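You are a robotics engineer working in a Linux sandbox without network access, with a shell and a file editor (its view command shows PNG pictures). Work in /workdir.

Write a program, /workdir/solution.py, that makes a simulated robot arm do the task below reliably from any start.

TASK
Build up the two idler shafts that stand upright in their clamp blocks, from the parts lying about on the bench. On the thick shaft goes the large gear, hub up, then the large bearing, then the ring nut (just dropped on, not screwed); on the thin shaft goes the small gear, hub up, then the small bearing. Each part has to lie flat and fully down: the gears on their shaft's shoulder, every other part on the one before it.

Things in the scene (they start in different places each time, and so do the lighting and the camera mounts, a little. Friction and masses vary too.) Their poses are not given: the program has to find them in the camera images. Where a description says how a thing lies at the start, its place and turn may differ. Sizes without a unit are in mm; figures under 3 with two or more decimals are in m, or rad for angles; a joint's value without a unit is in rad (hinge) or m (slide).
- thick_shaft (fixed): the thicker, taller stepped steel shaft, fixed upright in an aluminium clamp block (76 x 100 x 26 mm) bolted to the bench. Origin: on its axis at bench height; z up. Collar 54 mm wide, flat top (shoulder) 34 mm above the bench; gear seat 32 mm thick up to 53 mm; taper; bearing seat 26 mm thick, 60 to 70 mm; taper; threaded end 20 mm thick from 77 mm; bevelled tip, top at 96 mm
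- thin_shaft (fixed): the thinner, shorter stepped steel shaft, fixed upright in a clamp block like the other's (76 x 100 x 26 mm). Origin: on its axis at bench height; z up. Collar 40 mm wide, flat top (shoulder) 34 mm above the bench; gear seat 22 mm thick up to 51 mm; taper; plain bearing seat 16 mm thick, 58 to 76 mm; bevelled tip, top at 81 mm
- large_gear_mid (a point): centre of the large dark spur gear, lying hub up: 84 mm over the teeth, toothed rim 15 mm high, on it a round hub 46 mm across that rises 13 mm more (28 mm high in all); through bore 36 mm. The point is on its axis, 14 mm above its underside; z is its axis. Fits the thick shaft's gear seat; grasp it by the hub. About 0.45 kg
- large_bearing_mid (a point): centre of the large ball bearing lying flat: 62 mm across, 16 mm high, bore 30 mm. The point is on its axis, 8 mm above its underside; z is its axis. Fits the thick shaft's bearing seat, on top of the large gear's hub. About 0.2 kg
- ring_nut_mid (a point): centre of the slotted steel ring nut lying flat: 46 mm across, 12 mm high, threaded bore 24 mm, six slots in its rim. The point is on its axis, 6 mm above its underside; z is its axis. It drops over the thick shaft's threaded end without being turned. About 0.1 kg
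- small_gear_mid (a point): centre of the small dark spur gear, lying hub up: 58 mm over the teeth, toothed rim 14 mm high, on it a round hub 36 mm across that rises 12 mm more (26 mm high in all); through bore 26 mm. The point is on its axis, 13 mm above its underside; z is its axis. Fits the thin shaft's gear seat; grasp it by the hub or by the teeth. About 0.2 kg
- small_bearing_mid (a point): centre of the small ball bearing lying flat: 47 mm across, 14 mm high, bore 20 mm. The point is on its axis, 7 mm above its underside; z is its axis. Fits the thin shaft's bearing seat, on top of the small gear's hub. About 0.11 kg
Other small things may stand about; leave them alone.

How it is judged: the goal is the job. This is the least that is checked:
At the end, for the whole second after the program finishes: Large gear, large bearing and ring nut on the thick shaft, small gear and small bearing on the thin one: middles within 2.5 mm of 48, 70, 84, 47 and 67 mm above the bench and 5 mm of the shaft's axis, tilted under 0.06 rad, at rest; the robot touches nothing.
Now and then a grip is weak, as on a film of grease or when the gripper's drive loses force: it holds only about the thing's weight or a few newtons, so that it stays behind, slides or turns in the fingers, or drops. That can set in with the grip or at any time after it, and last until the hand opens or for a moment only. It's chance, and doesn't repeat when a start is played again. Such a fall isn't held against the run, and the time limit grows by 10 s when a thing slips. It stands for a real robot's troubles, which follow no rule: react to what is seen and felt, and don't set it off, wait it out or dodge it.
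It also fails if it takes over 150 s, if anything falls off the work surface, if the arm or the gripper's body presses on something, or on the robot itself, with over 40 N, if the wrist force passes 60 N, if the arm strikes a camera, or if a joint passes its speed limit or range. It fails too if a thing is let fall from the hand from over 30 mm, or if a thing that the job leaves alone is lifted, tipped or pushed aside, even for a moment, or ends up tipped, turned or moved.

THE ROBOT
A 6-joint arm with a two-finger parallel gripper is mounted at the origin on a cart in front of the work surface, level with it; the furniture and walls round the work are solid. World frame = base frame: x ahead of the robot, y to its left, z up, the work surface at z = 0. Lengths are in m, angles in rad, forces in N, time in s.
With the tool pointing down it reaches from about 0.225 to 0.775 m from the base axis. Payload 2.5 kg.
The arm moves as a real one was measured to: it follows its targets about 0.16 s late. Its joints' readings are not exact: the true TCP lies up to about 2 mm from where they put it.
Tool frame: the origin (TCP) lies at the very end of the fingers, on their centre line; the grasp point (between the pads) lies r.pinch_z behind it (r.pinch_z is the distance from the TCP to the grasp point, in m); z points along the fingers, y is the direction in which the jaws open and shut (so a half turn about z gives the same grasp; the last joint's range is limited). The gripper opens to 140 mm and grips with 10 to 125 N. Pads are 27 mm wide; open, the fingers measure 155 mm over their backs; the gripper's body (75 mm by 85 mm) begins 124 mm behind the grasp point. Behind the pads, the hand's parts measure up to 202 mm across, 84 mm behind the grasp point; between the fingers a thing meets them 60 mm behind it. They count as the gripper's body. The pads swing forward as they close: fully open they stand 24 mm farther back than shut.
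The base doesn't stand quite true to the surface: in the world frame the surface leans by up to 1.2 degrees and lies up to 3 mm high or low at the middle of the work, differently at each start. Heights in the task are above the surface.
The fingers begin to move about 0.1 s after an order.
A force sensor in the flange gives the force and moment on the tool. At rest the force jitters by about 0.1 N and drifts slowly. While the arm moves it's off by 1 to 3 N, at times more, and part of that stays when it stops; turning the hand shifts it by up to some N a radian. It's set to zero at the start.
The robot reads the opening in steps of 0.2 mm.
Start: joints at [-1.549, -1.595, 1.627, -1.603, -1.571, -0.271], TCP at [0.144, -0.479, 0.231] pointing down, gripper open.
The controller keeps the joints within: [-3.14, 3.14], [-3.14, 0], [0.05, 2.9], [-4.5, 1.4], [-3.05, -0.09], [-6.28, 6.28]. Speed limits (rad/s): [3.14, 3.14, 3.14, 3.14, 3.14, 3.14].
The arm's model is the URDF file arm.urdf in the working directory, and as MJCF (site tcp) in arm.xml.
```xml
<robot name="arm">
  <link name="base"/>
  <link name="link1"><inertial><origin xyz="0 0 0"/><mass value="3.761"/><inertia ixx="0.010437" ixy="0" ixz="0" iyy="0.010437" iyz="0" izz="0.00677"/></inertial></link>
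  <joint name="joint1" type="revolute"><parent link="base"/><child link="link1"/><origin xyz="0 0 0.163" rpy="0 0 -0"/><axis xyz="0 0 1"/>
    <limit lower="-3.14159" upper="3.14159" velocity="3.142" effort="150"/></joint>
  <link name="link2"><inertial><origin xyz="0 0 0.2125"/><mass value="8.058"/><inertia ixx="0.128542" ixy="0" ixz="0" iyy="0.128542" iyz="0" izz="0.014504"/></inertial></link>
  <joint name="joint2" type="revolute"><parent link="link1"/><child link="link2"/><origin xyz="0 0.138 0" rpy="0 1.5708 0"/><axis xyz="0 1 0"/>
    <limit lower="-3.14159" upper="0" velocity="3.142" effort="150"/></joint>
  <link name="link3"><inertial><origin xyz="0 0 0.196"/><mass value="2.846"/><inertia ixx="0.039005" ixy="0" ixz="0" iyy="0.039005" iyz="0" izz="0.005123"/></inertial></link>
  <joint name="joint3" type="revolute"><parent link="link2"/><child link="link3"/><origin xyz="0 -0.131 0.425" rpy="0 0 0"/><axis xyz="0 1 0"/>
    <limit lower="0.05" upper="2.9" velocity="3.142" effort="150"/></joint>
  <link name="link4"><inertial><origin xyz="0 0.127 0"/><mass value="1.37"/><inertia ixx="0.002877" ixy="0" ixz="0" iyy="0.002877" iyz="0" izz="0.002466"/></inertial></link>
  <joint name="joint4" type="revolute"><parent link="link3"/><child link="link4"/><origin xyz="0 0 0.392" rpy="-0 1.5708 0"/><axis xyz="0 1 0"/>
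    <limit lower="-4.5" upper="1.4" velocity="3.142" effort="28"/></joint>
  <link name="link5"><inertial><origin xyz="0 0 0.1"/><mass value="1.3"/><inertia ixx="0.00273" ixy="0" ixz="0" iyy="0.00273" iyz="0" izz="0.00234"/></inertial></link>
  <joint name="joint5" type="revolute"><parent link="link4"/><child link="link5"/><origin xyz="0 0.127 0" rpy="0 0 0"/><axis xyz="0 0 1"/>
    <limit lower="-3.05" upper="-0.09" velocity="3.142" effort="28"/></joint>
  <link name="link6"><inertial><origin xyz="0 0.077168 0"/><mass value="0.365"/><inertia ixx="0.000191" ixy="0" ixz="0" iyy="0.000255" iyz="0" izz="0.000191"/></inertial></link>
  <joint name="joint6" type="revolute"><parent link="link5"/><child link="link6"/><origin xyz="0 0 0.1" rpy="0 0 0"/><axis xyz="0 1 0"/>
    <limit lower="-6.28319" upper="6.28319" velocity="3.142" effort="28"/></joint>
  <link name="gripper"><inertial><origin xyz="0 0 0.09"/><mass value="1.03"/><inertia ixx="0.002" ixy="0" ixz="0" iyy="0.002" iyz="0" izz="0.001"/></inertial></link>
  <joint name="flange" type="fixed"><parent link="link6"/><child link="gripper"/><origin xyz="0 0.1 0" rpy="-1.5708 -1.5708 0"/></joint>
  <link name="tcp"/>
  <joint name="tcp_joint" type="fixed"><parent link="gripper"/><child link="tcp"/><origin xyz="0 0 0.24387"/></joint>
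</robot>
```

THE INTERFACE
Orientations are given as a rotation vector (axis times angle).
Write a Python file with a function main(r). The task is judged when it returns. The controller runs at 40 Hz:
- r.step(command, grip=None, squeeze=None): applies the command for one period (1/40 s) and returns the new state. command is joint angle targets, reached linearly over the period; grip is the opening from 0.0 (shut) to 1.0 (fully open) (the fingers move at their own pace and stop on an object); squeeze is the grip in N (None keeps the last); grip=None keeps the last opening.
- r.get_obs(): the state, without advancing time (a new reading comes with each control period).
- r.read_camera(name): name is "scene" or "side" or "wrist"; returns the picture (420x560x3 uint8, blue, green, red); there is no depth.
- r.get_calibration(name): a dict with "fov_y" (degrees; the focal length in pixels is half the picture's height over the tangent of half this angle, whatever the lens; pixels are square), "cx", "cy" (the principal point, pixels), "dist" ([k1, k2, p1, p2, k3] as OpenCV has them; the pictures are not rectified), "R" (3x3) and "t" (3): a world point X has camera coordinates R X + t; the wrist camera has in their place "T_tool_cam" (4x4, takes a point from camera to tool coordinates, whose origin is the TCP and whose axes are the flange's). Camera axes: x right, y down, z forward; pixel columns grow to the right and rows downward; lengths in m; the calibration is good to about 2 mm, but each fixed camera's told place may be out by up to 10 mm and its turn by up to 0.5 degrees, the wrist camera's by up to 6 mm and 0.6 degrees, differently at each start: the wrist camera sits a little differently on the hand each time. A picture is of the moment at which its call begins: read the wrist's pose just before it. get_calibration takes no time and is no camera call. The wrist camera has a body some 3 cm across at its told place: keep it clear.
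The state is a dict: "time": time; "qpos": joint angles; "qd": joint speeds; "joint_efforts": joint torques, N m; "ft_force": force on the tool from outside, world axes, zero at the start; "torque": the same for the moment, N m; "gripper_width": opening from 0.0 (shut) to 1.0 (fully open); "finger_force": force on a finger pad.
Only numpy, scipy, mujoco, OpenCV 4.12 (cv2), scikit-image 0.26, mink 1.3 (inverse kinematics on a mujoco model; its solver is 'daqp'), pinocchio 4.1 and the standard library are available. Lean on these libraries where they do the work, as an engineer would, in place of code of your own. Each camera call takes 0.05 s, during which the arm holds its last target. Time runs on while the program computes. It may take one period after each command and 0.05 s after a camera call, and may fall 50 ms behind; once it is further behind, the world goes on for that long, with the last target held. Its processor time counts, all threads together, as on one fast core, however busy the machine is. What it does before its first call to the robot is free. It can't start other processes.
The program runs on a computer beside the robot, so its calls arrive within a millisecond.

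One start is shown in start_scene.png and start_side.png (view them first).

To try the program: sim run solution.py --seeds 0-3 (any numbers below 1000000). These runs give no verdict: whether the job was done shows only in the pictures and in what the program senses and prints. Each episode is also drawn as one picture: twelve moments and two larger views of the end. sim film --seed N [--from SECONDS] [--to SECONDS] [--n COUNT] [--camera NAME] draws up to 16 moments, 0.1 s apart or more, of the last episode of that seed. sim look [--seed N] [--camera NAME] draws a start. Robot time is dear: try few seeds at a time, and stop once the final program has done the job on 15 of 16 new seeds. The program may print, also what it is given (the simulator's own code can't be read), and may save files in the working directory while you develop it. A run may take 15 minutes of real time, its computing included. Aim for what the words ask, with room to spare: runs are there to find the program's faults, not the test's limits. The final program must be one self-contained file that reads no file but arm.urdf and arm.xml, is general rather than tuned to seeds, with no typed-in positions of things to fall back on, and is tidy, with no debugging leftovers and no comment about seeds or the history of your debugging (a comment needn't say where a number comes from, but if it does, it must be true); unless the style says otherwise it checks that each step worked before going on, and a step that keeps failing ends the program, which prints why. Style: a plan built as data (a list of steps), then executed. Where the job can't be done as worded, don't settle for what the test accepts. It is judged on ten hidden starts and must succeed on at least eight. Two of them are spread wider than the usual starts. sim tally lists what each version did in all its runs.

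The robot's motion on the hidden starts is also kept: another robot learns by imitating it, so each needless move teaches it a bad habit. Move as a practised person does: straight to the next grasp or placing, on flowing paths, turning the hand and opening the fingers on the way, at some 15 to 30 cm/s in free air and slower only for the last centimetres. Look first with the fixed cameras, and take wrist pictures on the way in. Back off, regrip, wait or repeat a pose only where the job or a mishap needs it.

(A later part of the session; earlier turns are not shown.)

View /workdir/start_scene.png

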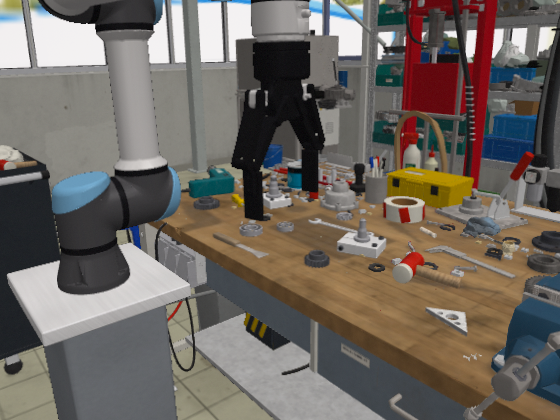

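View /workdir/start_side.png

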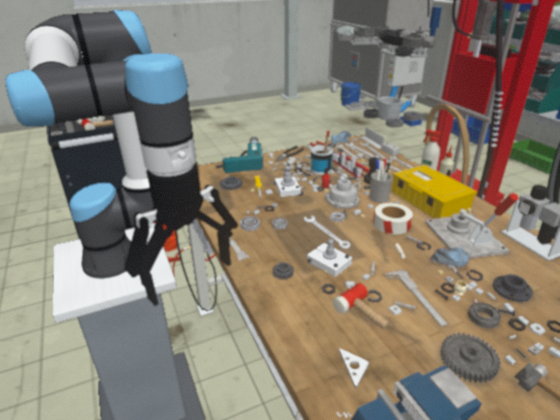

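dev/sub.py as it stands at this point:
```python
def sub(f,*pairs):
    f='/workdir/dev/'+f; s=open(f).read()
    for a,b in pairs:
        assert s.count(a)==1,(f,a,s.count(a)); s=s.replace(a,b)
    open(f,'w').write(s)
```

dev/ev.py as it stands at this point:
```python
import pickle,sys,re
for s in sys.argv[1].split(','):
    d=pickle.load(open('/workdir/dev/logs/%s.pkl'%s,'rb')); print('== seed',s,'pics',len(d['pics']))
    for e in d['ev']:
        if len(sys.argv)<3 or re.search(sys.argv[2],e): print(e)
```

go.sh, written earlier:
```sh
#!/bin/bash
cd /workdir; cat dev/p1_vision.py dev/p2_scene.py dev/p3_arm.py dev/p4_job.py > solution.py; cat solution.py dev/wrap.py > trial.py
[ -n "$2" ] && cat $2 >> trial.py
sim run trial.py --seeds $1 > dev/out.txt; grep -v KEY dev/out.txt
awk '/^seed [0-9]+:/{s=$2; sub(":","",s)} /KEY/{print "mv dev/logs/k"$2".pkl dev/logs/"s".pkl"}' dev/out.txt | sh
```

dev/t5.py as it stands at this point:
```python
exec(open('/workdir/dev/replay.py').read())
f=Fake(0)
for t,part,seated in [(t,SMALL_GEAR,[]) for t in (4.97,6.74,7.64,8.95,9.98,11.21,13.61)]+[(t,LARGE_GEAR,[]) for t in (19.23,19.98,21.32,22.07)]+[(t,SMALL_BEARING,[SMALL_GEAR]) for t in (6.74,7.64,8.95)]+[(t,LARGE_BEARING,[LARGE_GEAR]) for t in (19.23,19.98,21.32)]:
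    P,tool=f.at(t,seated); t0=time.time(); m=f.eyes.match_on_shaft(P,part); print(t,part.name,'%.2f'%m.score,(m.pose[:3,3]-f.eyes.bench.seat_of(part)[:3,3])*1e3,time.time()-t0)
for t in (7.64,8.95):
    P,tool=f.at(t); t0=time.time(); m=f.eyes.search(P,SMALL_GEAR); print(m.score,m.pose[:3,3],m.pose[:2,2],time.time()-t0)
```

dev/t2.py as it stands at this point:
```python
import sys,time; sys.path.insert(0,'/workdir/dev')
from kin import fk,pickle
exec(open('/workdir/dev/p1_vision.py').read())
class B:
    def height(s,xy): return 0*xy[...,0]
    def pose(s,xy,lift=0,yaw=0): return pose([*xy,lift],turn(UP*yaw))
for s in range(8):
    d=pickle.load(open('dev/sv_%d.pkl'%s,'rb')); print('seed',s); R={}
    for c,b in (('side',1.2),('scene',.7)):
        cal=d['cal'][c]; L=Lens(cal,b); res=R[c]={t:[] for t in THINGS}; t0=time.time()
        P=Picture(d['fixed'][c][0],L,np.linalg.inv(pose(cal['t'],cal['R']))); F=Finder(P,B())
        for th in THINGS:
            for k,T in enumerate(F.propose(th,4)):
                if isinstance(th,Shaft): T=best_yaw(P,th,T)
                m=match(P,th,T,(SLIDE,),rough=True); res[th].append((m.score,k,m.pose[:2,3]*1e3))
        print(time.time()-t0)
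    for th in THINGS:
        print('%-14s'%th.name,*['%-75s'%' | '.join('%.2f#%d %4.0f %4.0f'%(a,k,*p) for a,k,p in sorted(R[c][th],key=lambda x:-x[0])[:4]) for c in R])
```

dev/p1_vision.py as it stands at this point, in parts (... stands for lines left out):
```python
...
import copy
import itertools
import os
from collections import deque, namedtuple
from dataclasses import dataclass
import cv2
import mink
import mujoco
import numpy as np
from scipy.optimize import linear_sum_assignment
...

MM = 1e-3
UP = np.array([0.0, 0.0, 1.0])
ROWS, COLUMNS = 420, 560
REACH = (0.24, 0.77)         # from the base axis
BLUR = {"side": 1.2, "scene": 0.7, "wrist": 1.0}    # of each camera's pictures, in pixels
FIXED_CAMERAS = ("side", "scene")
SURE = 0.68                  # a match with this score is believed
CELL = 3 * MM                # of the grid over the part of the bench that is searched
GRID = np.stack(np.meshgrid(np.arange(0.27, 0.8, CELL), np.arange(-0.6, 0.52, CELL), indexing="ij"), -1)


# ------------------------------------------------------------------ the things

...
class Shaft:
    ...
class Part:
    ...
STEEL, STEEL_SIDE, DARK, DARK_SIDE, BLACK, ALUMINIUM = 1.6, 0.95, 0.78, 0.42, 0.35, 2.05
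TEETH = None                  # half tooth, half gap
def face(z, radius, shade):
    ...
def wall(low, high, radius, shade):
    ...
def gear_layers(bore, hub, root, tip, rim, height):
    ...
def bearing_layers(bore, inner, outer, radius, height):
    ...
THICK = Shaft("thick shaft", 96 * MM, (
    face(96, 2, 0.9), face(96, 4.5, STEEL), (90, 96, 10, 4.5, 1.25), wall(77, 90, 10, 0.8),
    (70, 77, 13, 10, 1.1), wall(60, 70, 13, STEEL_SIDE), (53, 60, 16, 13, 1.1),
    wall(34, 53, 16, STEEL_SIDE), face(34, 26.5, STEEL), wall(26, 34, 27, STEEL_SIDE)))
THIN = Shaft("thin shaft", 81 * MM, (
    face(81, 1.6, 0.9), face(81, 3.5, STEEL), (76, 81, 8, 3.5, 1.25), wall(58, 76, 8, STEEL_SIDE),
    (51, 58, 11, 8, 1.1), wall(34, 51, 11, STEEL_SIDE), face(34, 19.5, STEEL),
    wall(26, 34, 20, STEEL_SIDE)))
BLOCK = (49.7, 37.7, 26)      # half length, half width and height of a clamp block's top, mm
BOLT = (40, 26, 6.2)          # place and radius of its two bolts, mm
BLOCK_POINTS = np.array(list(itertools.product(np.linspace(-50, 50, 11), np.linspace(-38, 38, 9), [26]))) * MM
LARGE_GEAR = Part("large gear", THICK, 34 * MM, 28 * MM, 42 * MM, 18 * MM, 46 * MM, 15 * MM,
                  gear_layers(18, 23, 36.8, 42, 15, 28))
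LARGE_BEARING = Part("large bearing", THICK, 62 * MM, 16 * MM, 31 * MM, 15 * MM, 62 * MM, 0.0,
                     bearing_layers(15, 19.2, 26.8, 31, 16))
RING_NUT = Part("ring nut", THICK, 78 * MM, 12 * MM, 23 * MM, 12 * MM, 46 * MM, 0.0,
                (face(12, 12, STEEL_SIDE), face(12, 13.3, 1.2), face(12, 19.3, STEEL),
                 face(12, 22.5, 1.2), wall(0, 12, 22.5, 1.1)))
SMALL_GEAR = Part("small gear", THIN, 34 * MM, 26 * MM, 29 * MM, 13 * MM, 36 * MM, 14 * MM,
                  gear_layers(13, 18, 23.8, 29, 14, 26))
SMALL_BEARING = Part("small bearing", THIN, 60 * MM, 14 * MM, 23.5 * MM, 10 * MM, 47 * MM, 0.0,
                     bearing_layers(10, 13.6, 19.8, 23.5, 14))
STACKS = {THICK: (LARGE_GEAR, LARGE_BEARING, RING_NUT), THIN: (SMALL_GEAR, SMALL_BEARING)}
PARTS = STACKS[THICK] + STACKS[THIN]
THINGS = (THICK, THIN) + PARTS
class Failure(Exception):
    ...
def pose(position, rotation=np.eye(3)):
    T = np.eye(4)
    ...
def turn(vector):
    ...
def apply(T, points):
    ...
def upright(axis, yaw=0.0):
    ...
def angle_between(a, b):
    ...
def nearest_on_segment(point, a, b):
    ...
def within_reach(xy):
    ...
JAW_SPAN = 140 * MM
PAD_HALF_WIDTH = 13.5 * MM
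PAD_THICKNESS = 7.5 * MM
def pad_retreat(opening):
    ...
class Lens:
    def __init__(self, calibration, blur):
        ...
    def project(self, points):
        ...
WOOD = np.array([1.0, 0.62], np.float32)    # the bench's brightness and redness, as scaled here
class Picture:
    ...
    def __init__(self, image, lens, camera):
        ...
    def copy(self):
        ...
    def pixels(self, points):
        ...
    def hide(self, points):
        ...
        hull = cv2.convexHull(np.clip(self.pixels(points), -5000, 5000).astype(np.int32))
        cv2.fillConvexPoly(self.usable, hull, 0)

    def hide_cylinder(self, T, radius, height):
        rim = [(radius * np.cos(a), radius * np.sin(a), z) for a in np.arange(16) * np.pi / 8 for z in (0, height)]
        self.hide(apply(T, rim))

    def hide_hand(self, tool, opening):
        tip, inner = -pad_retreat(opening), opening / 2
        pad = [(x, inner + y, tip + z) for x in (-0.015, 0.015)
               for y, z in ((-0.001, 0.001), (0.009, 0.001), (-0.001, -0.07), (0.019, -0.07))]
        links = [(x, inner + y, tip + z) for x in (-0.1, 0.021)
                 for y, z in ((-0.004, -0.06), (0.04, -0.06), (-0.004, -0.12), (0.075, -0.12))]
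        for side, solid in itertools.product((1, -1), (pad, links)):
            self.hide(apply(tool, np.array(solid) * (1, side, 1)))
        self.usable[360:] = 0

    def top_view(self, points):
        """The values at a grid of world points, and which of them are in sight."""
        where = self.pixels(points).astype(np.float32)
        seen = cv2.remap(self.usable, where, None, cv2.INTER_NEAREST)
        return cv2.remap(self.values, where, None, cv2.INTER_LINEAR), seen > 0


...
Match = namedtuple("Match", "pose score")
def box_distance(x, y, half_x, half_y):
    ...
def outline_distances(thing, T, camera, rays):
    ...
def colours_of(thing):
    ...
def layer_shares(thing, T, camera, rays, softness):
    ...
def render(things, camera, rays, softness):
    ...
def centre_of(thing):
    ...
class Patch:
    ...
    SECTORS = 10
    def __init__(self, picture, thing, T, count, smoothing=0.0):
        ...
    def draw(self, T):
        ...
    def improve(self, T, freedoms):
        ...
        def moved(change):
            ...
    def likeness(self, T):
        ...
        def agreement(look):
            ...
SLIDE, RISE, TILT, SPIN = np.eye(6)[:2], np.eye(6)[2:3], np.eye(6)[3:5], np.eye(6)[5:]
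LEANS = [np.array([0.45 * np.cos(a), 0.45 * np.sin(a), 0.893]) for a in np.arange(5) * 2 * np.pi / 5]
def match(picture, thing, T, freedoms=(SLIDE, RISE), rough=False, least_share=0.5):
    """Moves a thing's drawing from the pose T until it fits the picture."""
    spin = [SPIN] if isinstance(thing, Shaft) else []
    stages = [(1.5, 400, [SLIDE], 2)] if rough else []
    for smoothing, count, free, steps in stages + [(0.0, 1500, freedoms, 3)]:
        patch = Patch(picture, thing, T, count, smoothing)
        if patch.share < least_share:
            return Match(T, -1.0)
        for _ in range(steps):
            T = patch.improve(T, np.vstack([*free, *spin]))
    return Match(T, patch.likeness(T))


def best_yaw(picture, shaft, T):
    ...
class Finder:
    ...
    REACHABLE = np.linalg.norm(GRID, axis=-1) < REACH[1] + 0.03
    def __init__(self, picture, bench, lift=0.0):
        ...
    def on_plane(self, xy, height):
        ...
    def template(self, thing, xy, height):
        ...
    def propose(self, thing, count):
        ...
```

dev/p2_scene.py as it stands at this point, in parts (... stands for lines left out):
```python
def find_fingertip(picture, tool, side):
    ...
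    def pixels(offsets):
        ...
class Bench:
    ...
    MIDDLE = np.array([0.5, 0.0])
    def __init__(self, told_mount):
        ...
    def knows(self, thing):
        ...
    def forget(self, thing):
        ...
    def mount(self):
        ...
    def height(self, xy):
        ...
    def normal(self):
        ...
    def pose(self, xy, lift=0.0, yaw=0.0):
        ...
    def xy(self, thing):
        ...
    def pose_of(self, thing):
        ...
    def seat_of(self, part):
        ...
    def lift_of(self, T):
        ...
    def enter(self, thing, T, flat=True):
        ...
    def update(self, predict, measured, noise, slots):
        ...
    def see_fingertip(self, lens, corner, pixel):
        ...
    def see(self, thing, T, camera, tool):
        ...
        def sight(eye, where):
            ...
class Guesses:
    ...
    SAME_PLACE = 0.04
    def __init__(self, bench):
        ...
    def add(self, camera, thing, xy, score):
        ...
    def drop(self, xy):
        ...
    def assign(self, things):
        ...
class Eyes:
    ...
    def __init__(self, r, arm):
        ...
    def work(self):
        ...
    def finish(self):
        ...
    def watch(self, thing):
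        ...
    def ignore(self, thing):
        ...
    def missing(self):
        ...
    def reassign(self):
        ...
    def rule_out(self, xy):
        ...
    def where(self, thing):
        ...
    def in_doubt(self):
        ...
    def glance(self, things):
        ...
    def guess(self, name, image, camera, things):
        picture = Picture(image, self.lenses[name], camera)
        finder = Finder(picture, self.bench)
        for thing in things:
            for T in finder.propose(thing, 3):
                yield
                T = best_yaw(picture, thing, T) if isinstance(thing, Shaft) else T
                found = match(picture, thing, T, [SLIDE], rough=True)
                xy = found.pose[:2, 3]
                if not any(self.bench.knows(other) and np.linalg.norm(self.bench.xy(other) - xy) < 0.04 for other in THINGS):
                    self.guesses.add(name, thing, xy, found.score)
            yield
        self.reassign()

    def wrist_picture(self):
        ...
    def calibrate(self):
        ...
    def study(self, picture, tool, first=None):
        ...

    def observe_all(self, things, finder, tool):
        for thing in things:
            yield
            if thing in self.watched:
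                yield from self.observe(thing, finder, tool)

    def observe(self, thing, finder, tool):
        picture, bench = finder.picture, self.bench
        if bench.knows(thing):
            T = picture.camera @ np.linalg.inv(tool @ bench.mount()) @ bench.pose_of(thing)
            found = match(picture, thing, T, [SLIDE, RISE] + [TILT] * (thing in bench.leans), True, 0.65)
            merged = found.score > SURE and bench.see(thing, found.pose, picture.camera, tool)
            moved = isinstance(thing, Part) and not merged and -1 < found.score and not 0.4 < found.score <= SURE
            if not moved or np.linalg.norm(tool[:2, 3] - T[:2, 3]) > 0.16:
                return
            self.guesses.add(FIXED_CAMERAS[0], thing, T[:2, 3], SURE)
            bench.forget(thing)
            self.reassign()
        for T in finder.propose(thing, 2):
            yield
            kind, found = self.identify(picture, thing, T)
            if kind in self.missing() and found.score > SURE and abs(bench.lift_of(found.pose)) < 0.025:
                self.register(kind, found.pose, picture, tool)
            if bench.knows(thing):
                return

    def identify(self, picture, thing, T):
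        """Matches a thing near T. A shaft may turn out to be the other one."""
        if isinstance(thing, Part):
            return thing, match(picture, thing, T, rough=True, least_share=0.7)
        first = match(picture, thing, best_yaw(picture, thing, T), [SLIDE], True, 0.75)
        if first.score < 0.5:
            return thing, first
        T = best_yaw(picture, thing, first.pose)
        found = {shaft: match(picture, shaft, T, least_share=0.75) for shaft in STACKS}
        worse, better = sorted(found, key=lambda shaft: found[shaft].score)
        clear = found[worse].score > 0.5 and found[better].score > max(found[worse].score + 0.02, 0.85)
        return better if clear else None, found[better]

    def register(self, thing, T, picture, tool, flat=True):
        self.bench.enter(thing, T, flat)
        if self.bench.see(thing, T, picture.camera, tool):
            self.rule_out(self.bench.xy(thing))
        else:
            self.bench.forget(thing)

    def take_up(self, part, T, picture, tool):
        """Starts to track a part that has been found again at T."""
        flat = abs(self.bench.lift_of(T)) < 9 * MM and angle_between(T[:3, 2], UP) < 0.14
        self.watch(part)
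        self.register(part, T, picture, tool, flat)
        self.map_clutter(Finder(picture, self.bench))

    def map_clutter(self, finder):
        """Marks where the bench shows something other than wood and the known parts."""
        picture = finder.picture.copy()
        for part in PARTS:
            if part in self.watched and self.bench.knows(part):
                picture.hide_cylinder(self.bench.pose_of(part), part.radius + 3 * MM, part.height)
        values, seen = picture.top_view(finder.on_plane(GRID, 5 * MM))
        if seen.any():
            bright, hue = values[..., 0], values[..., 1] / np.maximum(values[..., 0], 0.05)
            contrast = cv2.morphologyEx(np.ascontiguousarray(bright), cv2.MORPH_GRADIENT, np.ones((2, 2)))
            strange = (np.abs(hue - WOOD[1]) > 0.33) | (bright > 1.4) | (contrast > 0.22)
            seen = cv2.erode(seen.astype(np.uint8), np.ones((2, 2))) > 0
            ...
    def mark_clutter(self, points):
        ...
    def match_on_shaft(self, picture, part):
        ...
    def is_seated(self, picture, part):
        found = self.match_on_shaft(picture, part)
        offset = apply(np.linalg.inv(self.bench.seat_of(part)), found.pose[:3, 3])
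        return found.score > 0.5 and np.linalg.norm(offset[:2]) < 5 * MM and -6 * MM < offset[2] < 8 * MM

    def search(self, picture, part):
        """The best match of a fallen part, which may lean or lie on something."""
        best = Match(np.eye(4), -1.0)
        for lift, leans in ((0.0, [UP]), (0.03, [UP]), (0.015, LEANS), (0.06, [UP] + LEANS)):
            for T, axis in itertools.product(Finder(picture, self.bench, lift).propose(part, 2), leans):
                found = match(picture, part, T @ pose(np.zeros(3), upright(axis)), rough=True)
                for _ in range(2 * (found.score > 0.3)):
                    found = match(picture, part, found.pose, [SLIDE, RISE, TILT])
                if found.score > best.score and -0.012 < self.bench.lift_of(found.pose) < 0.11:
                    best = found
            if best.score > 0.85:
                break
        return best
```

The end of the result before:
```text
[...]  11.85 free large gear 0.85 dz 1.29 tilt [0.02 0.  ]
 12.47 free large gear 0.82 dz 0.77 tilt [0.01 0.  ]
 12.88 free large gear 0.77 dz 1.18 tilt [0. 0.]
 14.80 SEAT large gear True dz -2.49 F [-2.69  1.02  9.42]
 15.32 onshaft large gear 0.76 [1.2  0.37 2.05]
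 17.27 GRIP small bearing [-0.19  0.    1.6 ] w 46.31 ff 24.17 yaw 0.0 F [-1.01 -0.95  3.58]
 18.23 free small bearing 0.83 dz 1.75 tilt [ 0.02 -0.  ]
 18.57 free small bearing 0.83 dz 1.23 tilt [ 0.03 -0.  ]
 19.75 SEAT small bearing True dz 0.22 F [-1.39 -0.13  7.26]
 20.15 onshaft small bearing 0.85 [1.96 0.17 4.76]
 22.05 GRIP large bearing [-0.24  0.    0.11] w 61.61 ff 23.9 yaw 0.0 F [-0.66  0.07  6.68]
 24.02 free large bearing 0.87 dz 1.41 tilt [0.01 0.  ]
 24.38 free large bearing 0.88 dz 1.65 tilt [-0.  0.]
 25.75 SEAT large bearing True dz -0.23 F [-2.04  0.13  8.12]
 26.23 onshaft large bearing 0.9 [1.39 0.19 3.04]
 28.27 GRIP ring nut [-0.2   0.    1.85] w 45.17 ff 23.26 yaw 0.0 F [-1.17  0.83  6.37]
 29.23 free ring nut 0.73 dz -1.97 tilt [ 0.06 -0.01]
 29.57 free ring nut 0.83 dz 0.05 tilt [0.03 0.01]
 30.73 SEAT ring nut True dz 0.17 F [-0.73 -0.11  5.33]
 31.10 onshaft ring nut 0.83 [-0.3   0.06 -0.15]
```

```bash
cd /workdir; export OMP_NUM_THREADS=1; cat > dev/t6.py <<'E'
exec(open('/workdir/dev/replay.py').read())
out=[]
for seed,sh,t0,t1 in ((4,THIN,13,19),(5,THICK,15,21)):
    f=Fake(seed); S=f.d['state']
    for p in f.pics:
        t=p[1]['time']
        if not t0<t<t1: continue
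        P,tool=f.at(t); b=f.eyes.bench
        if p[3]['held']: h=BY[p[3]['held']]; P.hide_cylinder(tool@p[3]['hold'],h.radius+.002,h.height)
        xy=S[b.slots[sh][:2]]; T=best_yaw(P,sh,b.pose(xy)); sh_=Patch(P,sh,T,1500).share
        ms=[match(P,k,match(P,k,T,rough=True,least_share=.3).pose,least_share=.3) for k in STACKS]
        print(seed,t,'share %.2f'%sh_,[(round(float(m.score),2),(m.pose[:2,3]-xy)*1e3) for m in ms],[(T[:2,3]-xy)*1e3 for T in Finder(P,b).propose(sh,2)])
        im=p[2].copy(); im[P.usable==0]=im[P.usable==0]//2+np.uint8([0,0,60]); cv2.putText(im,'%.2f'%t,(5,20),0,.7,(0,255,255),2); out.append(im)
out+=[out[0]*0]*(-len(out)%4)
cv2.imwrite('dev/m.png',cv2.resize(np.vstack([np.hstack(out[k:k+4]) for k in range(0,len(out),4)]),None,fx=.8,fy=.8))
E
python3 dev/t6.py
```

View /workdir/dev/m.png

```text
4 13.3833 share 0.05 [(-1.0, array([0., 0.])), (-1.0, array([0., 0.]))] [array([198.62, 203.98]), array([ 66.62, 308.98])]
4 13.4833 share 0.09 [(-1.0, array([0., 0.])), (-1.0, array([0., 0.]))] [array([198.62, 203.98]), array([ 66.62, 308.98])]
4 14.3333 share 0.44 [(0.56, array([-3.37,  6.35])), (0.63, array([-1.91, -1.4 ]))] [array([ 9.62, -0.02]), array([147.62,  -3.02])]
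4 16.0083 share 0.50 [(0.56, array([-3.88,  4.2 ])), (0.61, array([-1.32, -0.94]))] [array([ 9.62, -0.02]), array([144.62, -12.02])]
4 16.1583 share 0.52 [(0.56, array([-3.39,  4.38])), (0.61, array([-1.59, -1.72]))] [array([ 9.62, -0.02]), array([144.62, -12.02])]
4 16.2583 share 0.52 [(0.56, array([-3.21,  4.77])), (0.61, array([-1.29, -0.85]))] [array([ 9.62, -0.02]), array([144.62, -12.02])]
4 18.2333 share 0.62 [(0.72, array([-1.  ,  0.69])), (0.92, array([-0.3 ,  0.28]))] [array([6.62, 2.98]), array([144.62, -12.02])]
4 18.6083 share 0.49 [(0.8, array([ 0.05, -0.39])), (0.96, array([0.16, 0.26]))] [array([ 9.62, -3.02]), array([144.62, -18.02])]
5 15.4 share 0.28 [(-1.0, array([0., 0.])), (0.86, array([-1.67, -0.22]))] [array([120.26, 275.39]), array([  3.26, 392.39])]
5 15.95 share 0.45 [(0.92, array([-0.29,  1.21])), (0.82, array([-0.19,  1.02]))] [array([120.26, 269.39]), array([15.26, -0.61])]
5 17.35 share 0.20 [(-1.0, array([0., 0.])), (-1.0, array([0., 0.]))] [array([123.26, 272.39]), array([33.26, -0.61])]
5 17.675 share 0.45 [(0.91, array([-0.12,  0.74])), (0.84, array([0.2 , 0.97]))] [array([123.26, 272.39]), array([27.26, -0.61])]
5 17.825 share 0.46 [(0.91, array([-0.29,  0.09])), (0.86, array([0.28, 0.93]))] [array([123.26, 272.39]), array([30.26,  2.39])]
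5 17.925 share 0.46 [(0.92, array([-0.06,  0.5 ])), (0.86, array([0.31, 1.11]))] [array([123.26, 272.39]), array([30.26,  2.39])]
5 18.275 share 0.46 [(0.92, array([0.37, 1.46])), (0.85, array([0.02, 0.91]))] [array([120.26, 269.39]), array([27.26, -0.61])]
5 20.175 share 0.46 [(0.92, array([-0.01,  0.49])), (0.84, array([0.25, 0.61]))] [array([123.26, 272.39]), array([30.26, -0.61])]
5 20.55 share 0.30 [(0.95, array([0.57, 0.06])), (0.94, array([0.62, 0.26]))] [array([ 27.26, -54.61]), array([  42.26, -147.61])]
```

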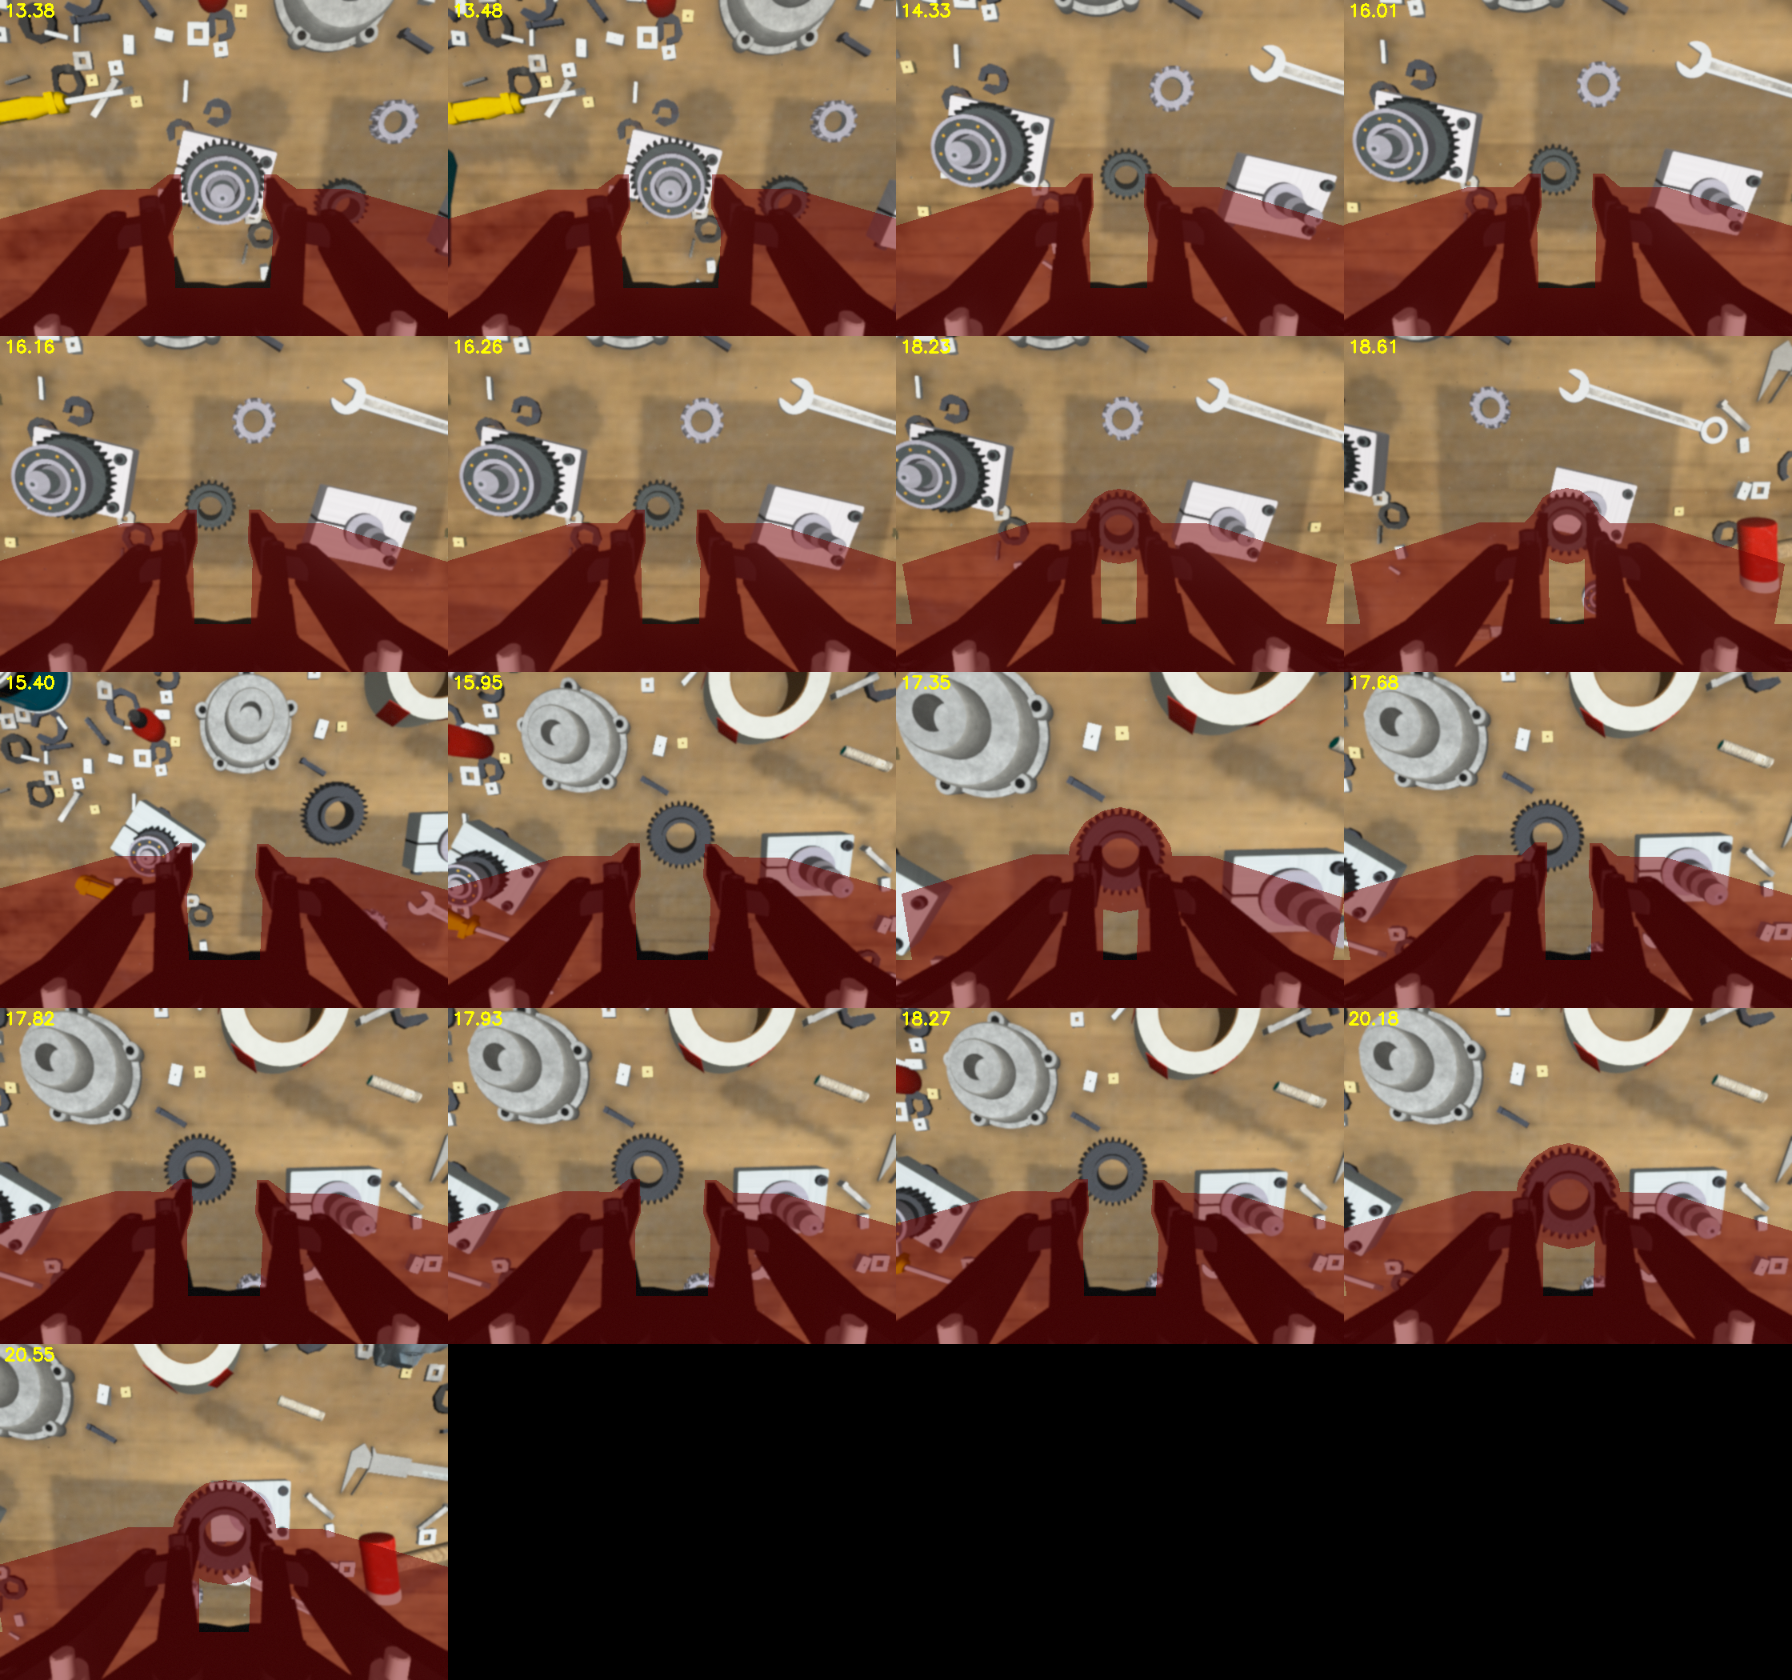

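```bash
cd /workdir; export OMP_NUM_THREADS=1; python3 - <<'E'
import sys; sys.path.insert(0,'/workdir/dev')
s=open('/workdir/dev/p1_vision.py').read()
i=s.index('    def hide_hand'); j=s.index('    def top_view')
s=s[:i]+'''    def hide_hand(self, tool, opening):
        tip, inner = -pad_retreat(opening), opening / 2
        pad = [(x, inner + y, tip + z) for x in (-0.015, 0.015)
               for y, z in ((-0.001, 0.001), (0.009, 0.001), (-0.001, -0.07), (0.017, -0.07))]
        knuckle = [(x, inner + y, tip + z) for x in (-0.1, 0.016) for y, z in ((-0.002, -0.066), (0.024, -0.066))]
        link = [(x, inner + 0.04, tip - 0.07) for x in (-0.1, 0.013)]
        pivot = [(x, y, -0.165) for x in (-0.1, 0.021) for y in (0.013, 0.064)]
        for side, solid in itertools.product((1, -1), (pad, knuckle + link + pivot)):
            self.hide(apply(tool, np.array(solid) * (1, side, 1)))
        self.usable[350:] = 0

'''+s[j:]
open('/workdir/dev/p1_vision.py','w').write(s)
E
cat > dev/t7.py <<'E'
exec(open('/workdir/dev/replay.py').read())
out=[]; f=Fake(6)
for w in (34,45,48,58,74,140):
    p=min(f.pics,key=lambda p:abs(p[1]['gripper_width']*140-w)); 
    f.at(f.pics[3][1]['time']); f.p=p; P,tool=f.eyes.wrist_picture()
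    im=p[2].copy(); im[P.usable==0]=im[P.usable==0]//2+np.uint8([0,0,90]); out.append(im)
cv2.imwrite('dev/m.png',np.vstack([np.hstack(out[k:k+3]) for k in range(0,len(out),3)]))
E
python3 dev/t7.py
```

View /workdir/dev/m.png

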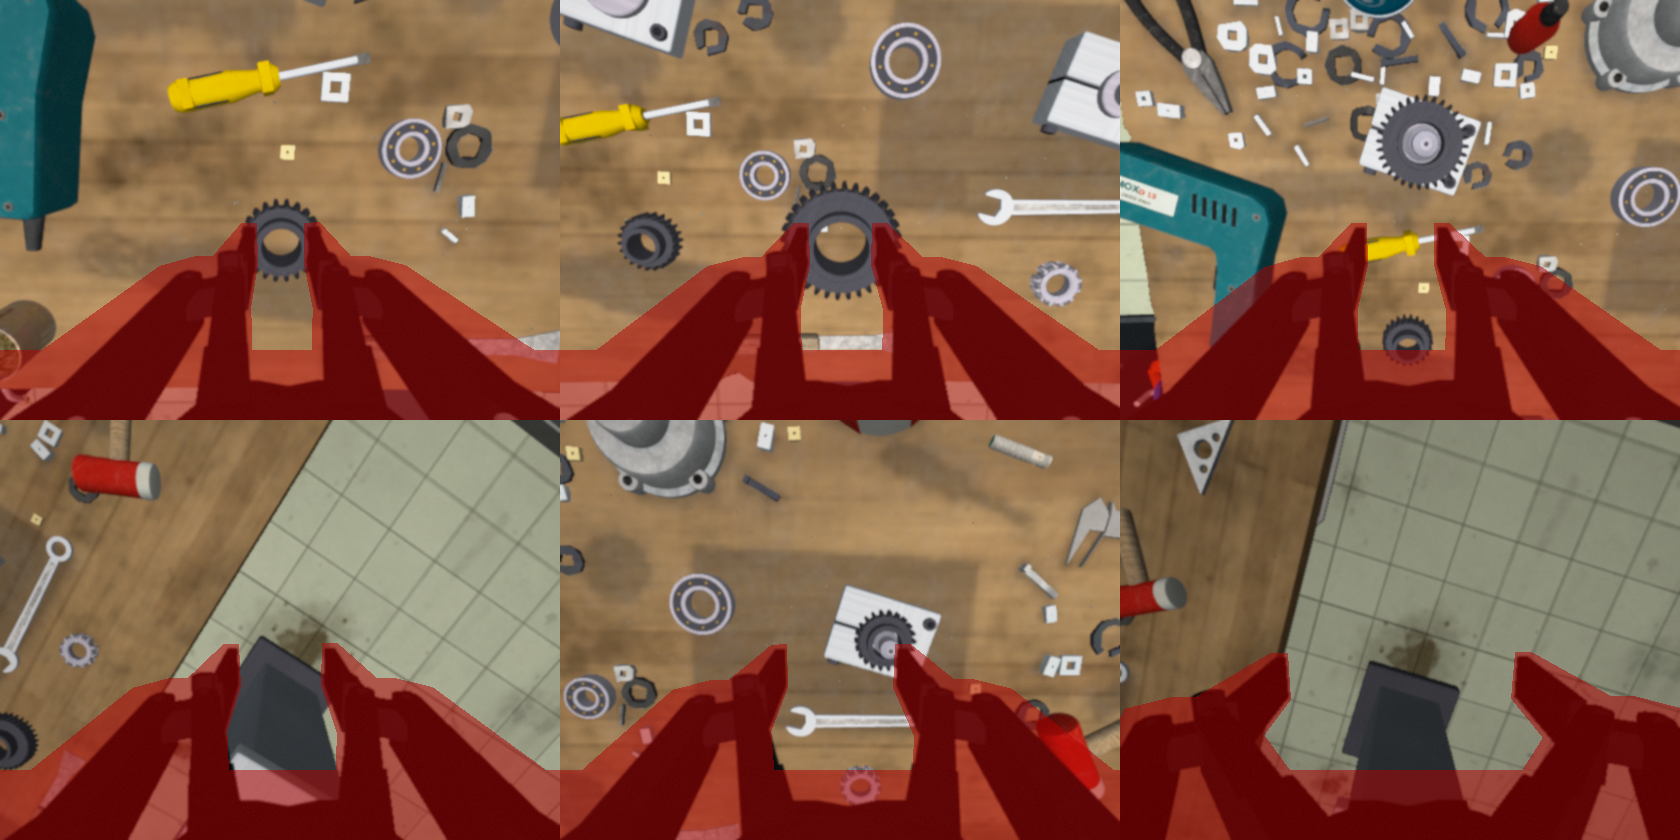

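```bash
cd /workdir; export OMP_NUM_THREADS=1; python3 - <<'E'
import sys; sys.path.insert(0,'/workdir/dev')
from sub import sub
sub('p1_vision.py',("for x in (-0.1, 0.013)]","for x in (-0.1, 0.009)]"),("for x in (-0.1, 0.021) for y in (0.013, 0.064)]","for x in (-0.1, 0.017) for y in (0.012, 0.056)]"))
s=open('/workdir/dev/p2_scene.py').read()
i=s.index('    def observe(self'); j=s.index('    def register(')
s=s[:i]+'''    def observe(self, thing, finder, tool):
        picture, bench = finder.picture, self.bench
        if bench.knows(thing) and self.track(thing, picture, tool):
            return
        for T in finder.propose(thing, 2):
            yield
            kind, found = self.identify(picture, thing, T)
            if kind in self.missing() and abs(bench.lift_of(found.pose)) < 0.025 and not self.taken(found.pose[:2, 3]):
                self.register(kind, found.pose, picture, tool)
            if bench.knows(thing):
                return

    def taken(self, xy):
        return any(self.bench.knows(thing) and np.linalg.norm(self.bench.xy(thing) - xy) < 0.04 for thing in THINGS)

    def track(self, thing, picture, tool):
        """Refines a known thing's place. False if a near view shows that a part is no longer there."""
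        bench = self.bench
        T = picture.camera @ np.linalg.inv(tool @ bench.mount()) @ bench.pose_of(thing)
        if isinstance(thing, Shaft):
            found = match(picture, thing, T, rough=True, least_share=0.4)
            if found.score > SURE_OF_SHAFT:
                bench.see(thing, found.pose, picture.camera, tool)
            return True
        found = match(picture, thing, T, [SLIDE, RISE] + [TILT] * (thing in bench.leans), True, 0.65)
        if found.score > SURE:
            gone = not bench.see(thing, found.pose, picture.camera, tool)
        else:
            gone = OUT_OF_SIGHT < found.score < 0.4
        if not gone or np.linalg.norm(tool[:2, 3] - T[:2, 3]) > 0.16:
            return True
        self.guesses.add(FIXED_CAMERAS[0], thing, T[:2, 3], SURE)
        bench.forget(thing)
        self.reassign()
        return False

    def identify(self, picture, thing, T):
        """Matches a thing near T; tells what it is, or None. A shaft may turn out to be the other one."""
        if isinstance(thing, Part):
            found = match(picture, thing, T, rough=True, least_share=0.7)
            return thing if found.score > SURE else None, found
        kinds = [shaft for shaft in STACKS if not self.bench.knows(shaft)]
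        share = 0.6 if len(kinds) > 1 else 0.42
        found = match(picture, thing, best_yaw(picture, thing, T), [SLIDE], True, share)
        if found.score < 0.5 or not kinds:
            return None, found
        T = best_yaw(picture, thing, found.pose)
        ranked = sorted(((shaft, match(picture, shaft, T, rough=True, least_share=share)) for shaft in kinds),
                        key=lambda entry: -entry[1].score)
        kind, found = ranked[0]
        clear = all(0.5 < rival.score < found.score - 0.025 for _, rival in ranked[1:])
        return kind if clear and found.score > SURE_OF_SHAFT else None, found

'''+s[j:]
open('/workdir/dev/p2_scene.py','w').write(s)
sub('p2_scene.py',('''                xy = found.pose[:2, 3]
                if not any(self.bench.knows(other) and np.linalg.norm(self.bench.xy(other) - xy) < 0.04 for other in THINGS):
                    self.guesses.add(name, thing, xy, found.score)''','''                if not self.taken(found.pose[:2, 3]):
                    self.guesses.add(name, thing, found.pose[:2, 3], found.score)'''),
("found.score > 0.5 and np.linalg.norm(offset[:2]) < 5 * MM and -6 * MM < offset[2] < 8 * MM","found.score > 0.6 and np.linalg.norm(offset[:2]) < 5 * MM and -7 * MM < offset[2] < 10 * MM"))
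sub('p1_vision.py',("SURE = 0.68                  # a match with this score is believed","SURE, SURE_OF_SHAFT = 0.68, 0.85    # a match with this score is believed\nOUT_OF_SIGHT = -9.0          # the score of a match that can't be tried"),("Match(T, -1.0)","Match(T, OUT_OF_SIGHT)"))
sub('p2_scene.py',("Match(np.eye(4), -1.0)","Match(np.eye(4), OUT_OF_SIGHT)"))
E
cat > dev/inj_drop.py <<'E'

# fault injection: the fingers let go for a moment while carrying
_step=Spy.step; INJ={'done':set(),'n':0}; RNG=np.random.default_rng()
INJ['left']={p:RNG.choice([0.006,0.02,0.04,0.065,0.1,0.15,-1]) for p in PARTS}
def step(s,q,g=None,sq=None):
    j=LOG['job']; p=j.held
    if p and p not in INJ['done'] and j.eyes.where(p.shaft) is not None:
        a=j.arm.actual(); d=np.linalg.norm(a[:2]-j.eyes.where(p.shaft)); L=INJ['left'][p]
        if (d<L and a[2]>.06) or (L<0 and d<.003 and a[2]-p.ledge<p.shaft.top+.004):
            INJ['done'].add(p); INJ['n']=3; INJ['w']=(p.grip+.004)/.14; ev('INJECT',p.name,float(L))
    if INJ['n']>0: INJ['n']-=1; g=INJ['w']
    return _step(s,q,g,sq)
Spy.step=step
E
dev/go.sh 10-12 dev/inj_drop.py; python3 dev/ev.py 10,11,12 'INJECT|search|GRIP|SEAT|LOOK|PUT|EASE|onshaft|CONF|REJ'
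```

```text
seed 10: ran (40.57 s, 0.92 s of it while the program computed)
  peaks (forces smoothed over 0.04 s; joint_speed as a share of its limit): {'wrist_N': 24.53, 'joint_speed': 0.56}
  printed:
    4.1 s, place small gear: it slipped out of the fingers
    23.7 s, place large gear: it slipped out of the fingers
    34.6 s, place large bearing: it slipped out of the fingers
    38.5 s, place ring nut: it slipped out of the fingers
    Both shafts are built up.
seed 11: ran (35.31 s, 1.86 s of it while the program computed)
  peaks (forces smoothed over 0.04 s; joint_speed as a share of its limit): {'wrist_N': 24.76, 'joint_speed': 0.47}
  printed:
    4.6 s, place small gear: it slipped out of the fingers
    9.6 s, place large gear: it slipped out of the fingers
    15.0 s, place small bearing: it slipped out of the fingers
    21.1 s, place large bearing: it slipped out of the fingers
    25.7 s, place ring nut: it slipped out of the fingers
    Both shafts are built up.
seed 12: ran (24.17 s, 2.17 s of it while the program computed)
  peaks (forces smoothed over 0.04 s; joint_speed as a share of its limit): {'wrist_N': 7.01, 'joint_speed': 0.3}
  printed:
    4.5 s, place large gear: it slipped out of the fingers
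    9.9 s, place small gear: it slipped out of the fingers
    13.7 s, place small bearing: it slipped out of the fingers
    Stopped: the small bearing can't be found lying so that it can be picked up.
seed 10 drawn, picture: /workdir/pics/film_29_10.png
seed 11 drawn, picture: /workdir/pics/film_29_11.png
seed 12 drawn, picture: /workdir/pics/film_29_12.png
3 run
== seed 10 pics 50
  3.17 GRIP small gear [-0.12  0.   16.5 ] w 33.45 ff 23.89 yaw 0.0 F [-1.48  0.43  3.67]
  3.87 INJECT small gear 0.1
  4.79 onshaft small gear 0.0 [5.55 0.59 0.89]
  4.79 search small gear 0.0 [562.65 -81.73  24.24] [ 0.01 -0.01]
  6.21 LOOKFROM [ 0.6  -0.33] 0.28
  6.21 onshaft small gear 0.0 [4.64 0.5  9.47]
  6.21 search small gear 0.95 [ 440.32 -273.55   13.13] [0.03 0.03]
  6.36 onshaft small gear 0.0 [4.57 0.6  9.4 ]
  6.36 search small gear 0.95 [ 440.18 -273.49   12.95] [0.03 0.02]
  8.56 GRIP small gear [-0.1   0.   16.62] w 34.02 ff 23.18 yaw 0.0 F [-1.92  1.83  5.9 ]
 10.93 SEAT small gear True dz 5.95 F [ 2.82  0.89 14.56]
 12.16 EASE False
 12.16 onshaft small gear 0.85 [-1.43 -0.37 -0.72]
 12.66 onshaft small gear 0.84 [-0.76 -0.27  1.42]
 14.81 GRIP small bearing [-0.17  0.    1.74] w 45.36 ff 23.23 yaw 0.0 F [-0.72  1.12  7.12]
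 16.76 INJECT small bearing -1.0
 17.01 SEAT small bearing True dz 10.17 F [ 1.03  1.23 10.05]
 18.23 EASE False
 18.23 onshaft small bearing 0.75 [ 0.88 -0.18  2.66]
 18.66 onshaft small bearing 0.78 [ 0.75 -0.4   2.35]
 22.48 GRIP large gear [-0.17  0.   16.69] w 44.79 ff 23.61 yaw 0.0 F [-1.21 -1.08  5.34]
 23.43 INJECT large gear 0.15
 24.16 onshaft large gear 0.0 [  1.02   0.27 -13.89]
 24.16 search large gear 0.0 [ 580.81 -150.4    10.9 ] [0.15 0.42]
 25.57 LOOKFROM [0.62 0.11] 0.28
 25.57 onshaft large gear 0.0 [  1.42  -0.06 -13.34]
 25.57 search large gear 0.91 [572.71 155.87  11.08] [-0.32  0.06]
 25.72 onshaft large gear 0.0 [  1.72   0.   -12.73]
 25.72 search large gear 0.92 [572.74 155.9   11.05] [-0.32  0.06]
 28.02 GRIP large gear [-0.28  0.   16.68] w 44.23 ff 23.31 yaw -0.1 F [-2.76  0.6   4.32]
 30.39 SEAT large gear True dz 2.75 F [-5.6  -0.28 15.09]
 30.94 onshaft large gear 0.76 [-0.19 -0.24  0.59]
 32.82 GRIP large bearing [-0.19  0.   -0.05] w 58.4 ff 25.98 yaw 0.84 F [-0.11  0.66  4.36]
 34.34 INJECT large bearing -1.0
 35.49 onshaft large bearing 0.85 [1.17 0.68 3.24]
 35.49 onshaft large bearing 0.85 [1.17 0.68 3.24]
 37.32 GRIP ring nut [-0.19  0.    1.78] w 44.6 ff 23.8 yaw 0.0 F [-1.79  0.3   4.  ]
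 38.32 INJECT ring nut 0.02
 39.22 onshaft ring nut 0.83 [0.17 1.95 1.32]
 39.22 onshaft ring nut 0.83 [0.17 1.95 1.32]
== seed 11 pics 37
  3.17 GRIP small gear [-0.13  0.   16.42] w 33.26 ff 24.03 yaw 0.0 F [-1.39  0.72  4.11]
  4.39 INJECT small gear 0.02
  5.29 onshaft small gear 0.88 [-2.51 -2.63 -1.63]
  5.29 onshaft small gear 0.88 [-2.51 -2.63 -1.63]
  7.19 GRIP large gear [-0.68  0.   17.19] w 43.09 ff 31.92 yaw 0.0 F [-0.39  1.48 12.78]
  9.37 INJECT large gear -1.0
  9.59 SEAT large gear True dz 53.77 F [-0.25  0.08  3.6 ]
 10.42 onshaft large gear 0.8 [-1.98 -0.88  2.37]
 10.42 onshaft large gear 0.8 [-1.98 -0.88  2.37]
 12.64 GRIP small bearing [-0.06  0.    1.69] w 44.04 ff 27.84 yaw 0.94 F [-13.47   2.84  21.14]
 14.74 INJECT small bearing 0.04
 15.72 onshaft small bearing 0.86 [-2.19  1.02  4.35]
 15.72 onshaft small bearing 0.86 [-2.19  1.02  4.35]
 19.22 GRIP large bearing [-0.1   0.    0.15] w 62.37 ff 25.16 yaw 1.15 F [-10.08  -2.37  18.26]
 20.92 INJECT large bearing 0.01
 21.92 onshaft large bearing 0.87 [-1.54 -0.66  3.29]
 21.92 onshaft large bearing 0.87 [-1.54 -0.66  3.29]
 24.02 GRIP ring nut [-0.26  0.    1.82] w 43.85 ff 23.71 yaw 0.0 F [-0.79  0.58  4.5 ]
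 25.52 INJECT ring nut 0.01
 26.47 onshaft ring nut 0.68 [ 4.34 -0.05 16.19]
 26.47 onshaft ring nut 0.68 [ 4.34 -0.05 16.19]
 26.47 search ring nut 0.69 [547.01 114.49  73.41] [-0.09  0.06]
 26.98 onshaft ring nut 0.68 [ 4.67 -0.11 16.67]
 26.98 onshaft ring nut 0.68 [ 4.67 -0.11 16.67]
 26.98 search ring nut 0.67 [549.94 114.68  80.46] [-0.16  0.05]
 28.55 LOOKFROM [0.55 0.12] 0.28
 28.55 onshaft ring nut 0.72 [ 5.12 -1.2  21.04]
 29.75 LOOKFROM [0.55 0.11] 0.14
 29.75 onshaft ring nut 0.7 [ 4.86 -0.3  15.94]
 29.75 search ring nut 0.69 [547.91 114.34  74.15] [-0.11  0.07]
 30.20 onshaft ring nut 0.69 [ 4.88 -0.28 16.29]
 30.20 onshaft ring nut 0.69 [ 4.88 -0.28 16.29]
 30.20 search ring nut 0.69 [547.12 114.32  72.64] [-0.09  0.07]
 31.86 GRIP ring nut [-0.23  0.    1.84] w 42.9 ff 26.28 yaw -0.21 F [-0.94  0.74  3.23]
 33.16 SEAT ring nut True dz 1.05 F [-0.86  0.64  4.47]
 33.56 onshaft ring nut 0.74 [ 0.66 -0.02  4.22]
== seed 12 pics 29
  3.30 GRIP large gear [-0.22  0.   16.98] w 43.28 ff 23.52 yaw 0.0 F [-1.65  0.98  8.  ]
  4.22 INJECT large gear 0.04
  4.95 onshaft large gear 0.83 [ 0.5   1.68 -0.12]
  4.95 onshaft large gear 0.83 [ 0.5   1.68 -0.12]
  7.88 GRIP small gear [-0.28  0.   16.63] w 34.02 ff 23.42 yaw 0.0 F [-0.98 -0.6   4.74]
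  9.60 INJECT small gear 0.04
 10.53 onshaft small gear 0.9 [-0.71  1.07 -4.32]
 10.53 onshaft small gear 0.9 [-0.71  1.07 -4.32]
 12.43 GRIP small bearing [-0.26  0.    1.7 ] w 45.93 ff 23.83 yaw 0.0 F [-0.28  0.55  4.09]
 13.45 INJECT small bearing 0.06
 14.47 onshaft small bearing 0.0 [ 5.16  1.12 -3.36]
 14.47 search small bearing 0.18 [750.59  53.96  53.53] [ 0.14 -0.42]
 15.90 LOOKFROM [0.67 0.26] 0.28
 15.90 onshaft small bearing 0.0 [5.18 0.96 9.41]
 15.90 search small bearing 0.34 [457.49 211.52  18.89] [0.03 0.05]
 16.69 LOOKFROM [0.62 0.25] 0.28
 16.69 onshaft small bearing 0.0 [2.53 1.02 3.36]
 16.69 search small bearing 0.34 [457.92 211.39  21.91] [0.02 0.06]
 18.18 LOOKFROM [0.4  0.25] 0.28
 18.18 onshaft small bearing -9.0 [0. 0. 0.]
 18.18 search small bearing 0.45 [443.85 215.87  86.56] [0.52 0.05]
 20.91 LOOKFROM [ 0.4  -0.25] 0.28
 20.91 onshaft small bearing -9.0 [0. 0. 0.]
 20.91 search small bearing 0.44 [476.45  12.96  37.55] [-0.02 -0.25]
 22.57 LOOKFROM [ 0.62 -0.25] 0.28
 22.57 onshaft small bearing -9.0 [0. 0. 0.]
 22.57 search small bearing 0.23 [779.67  20.55  52.94] [0.45 0.01]
```

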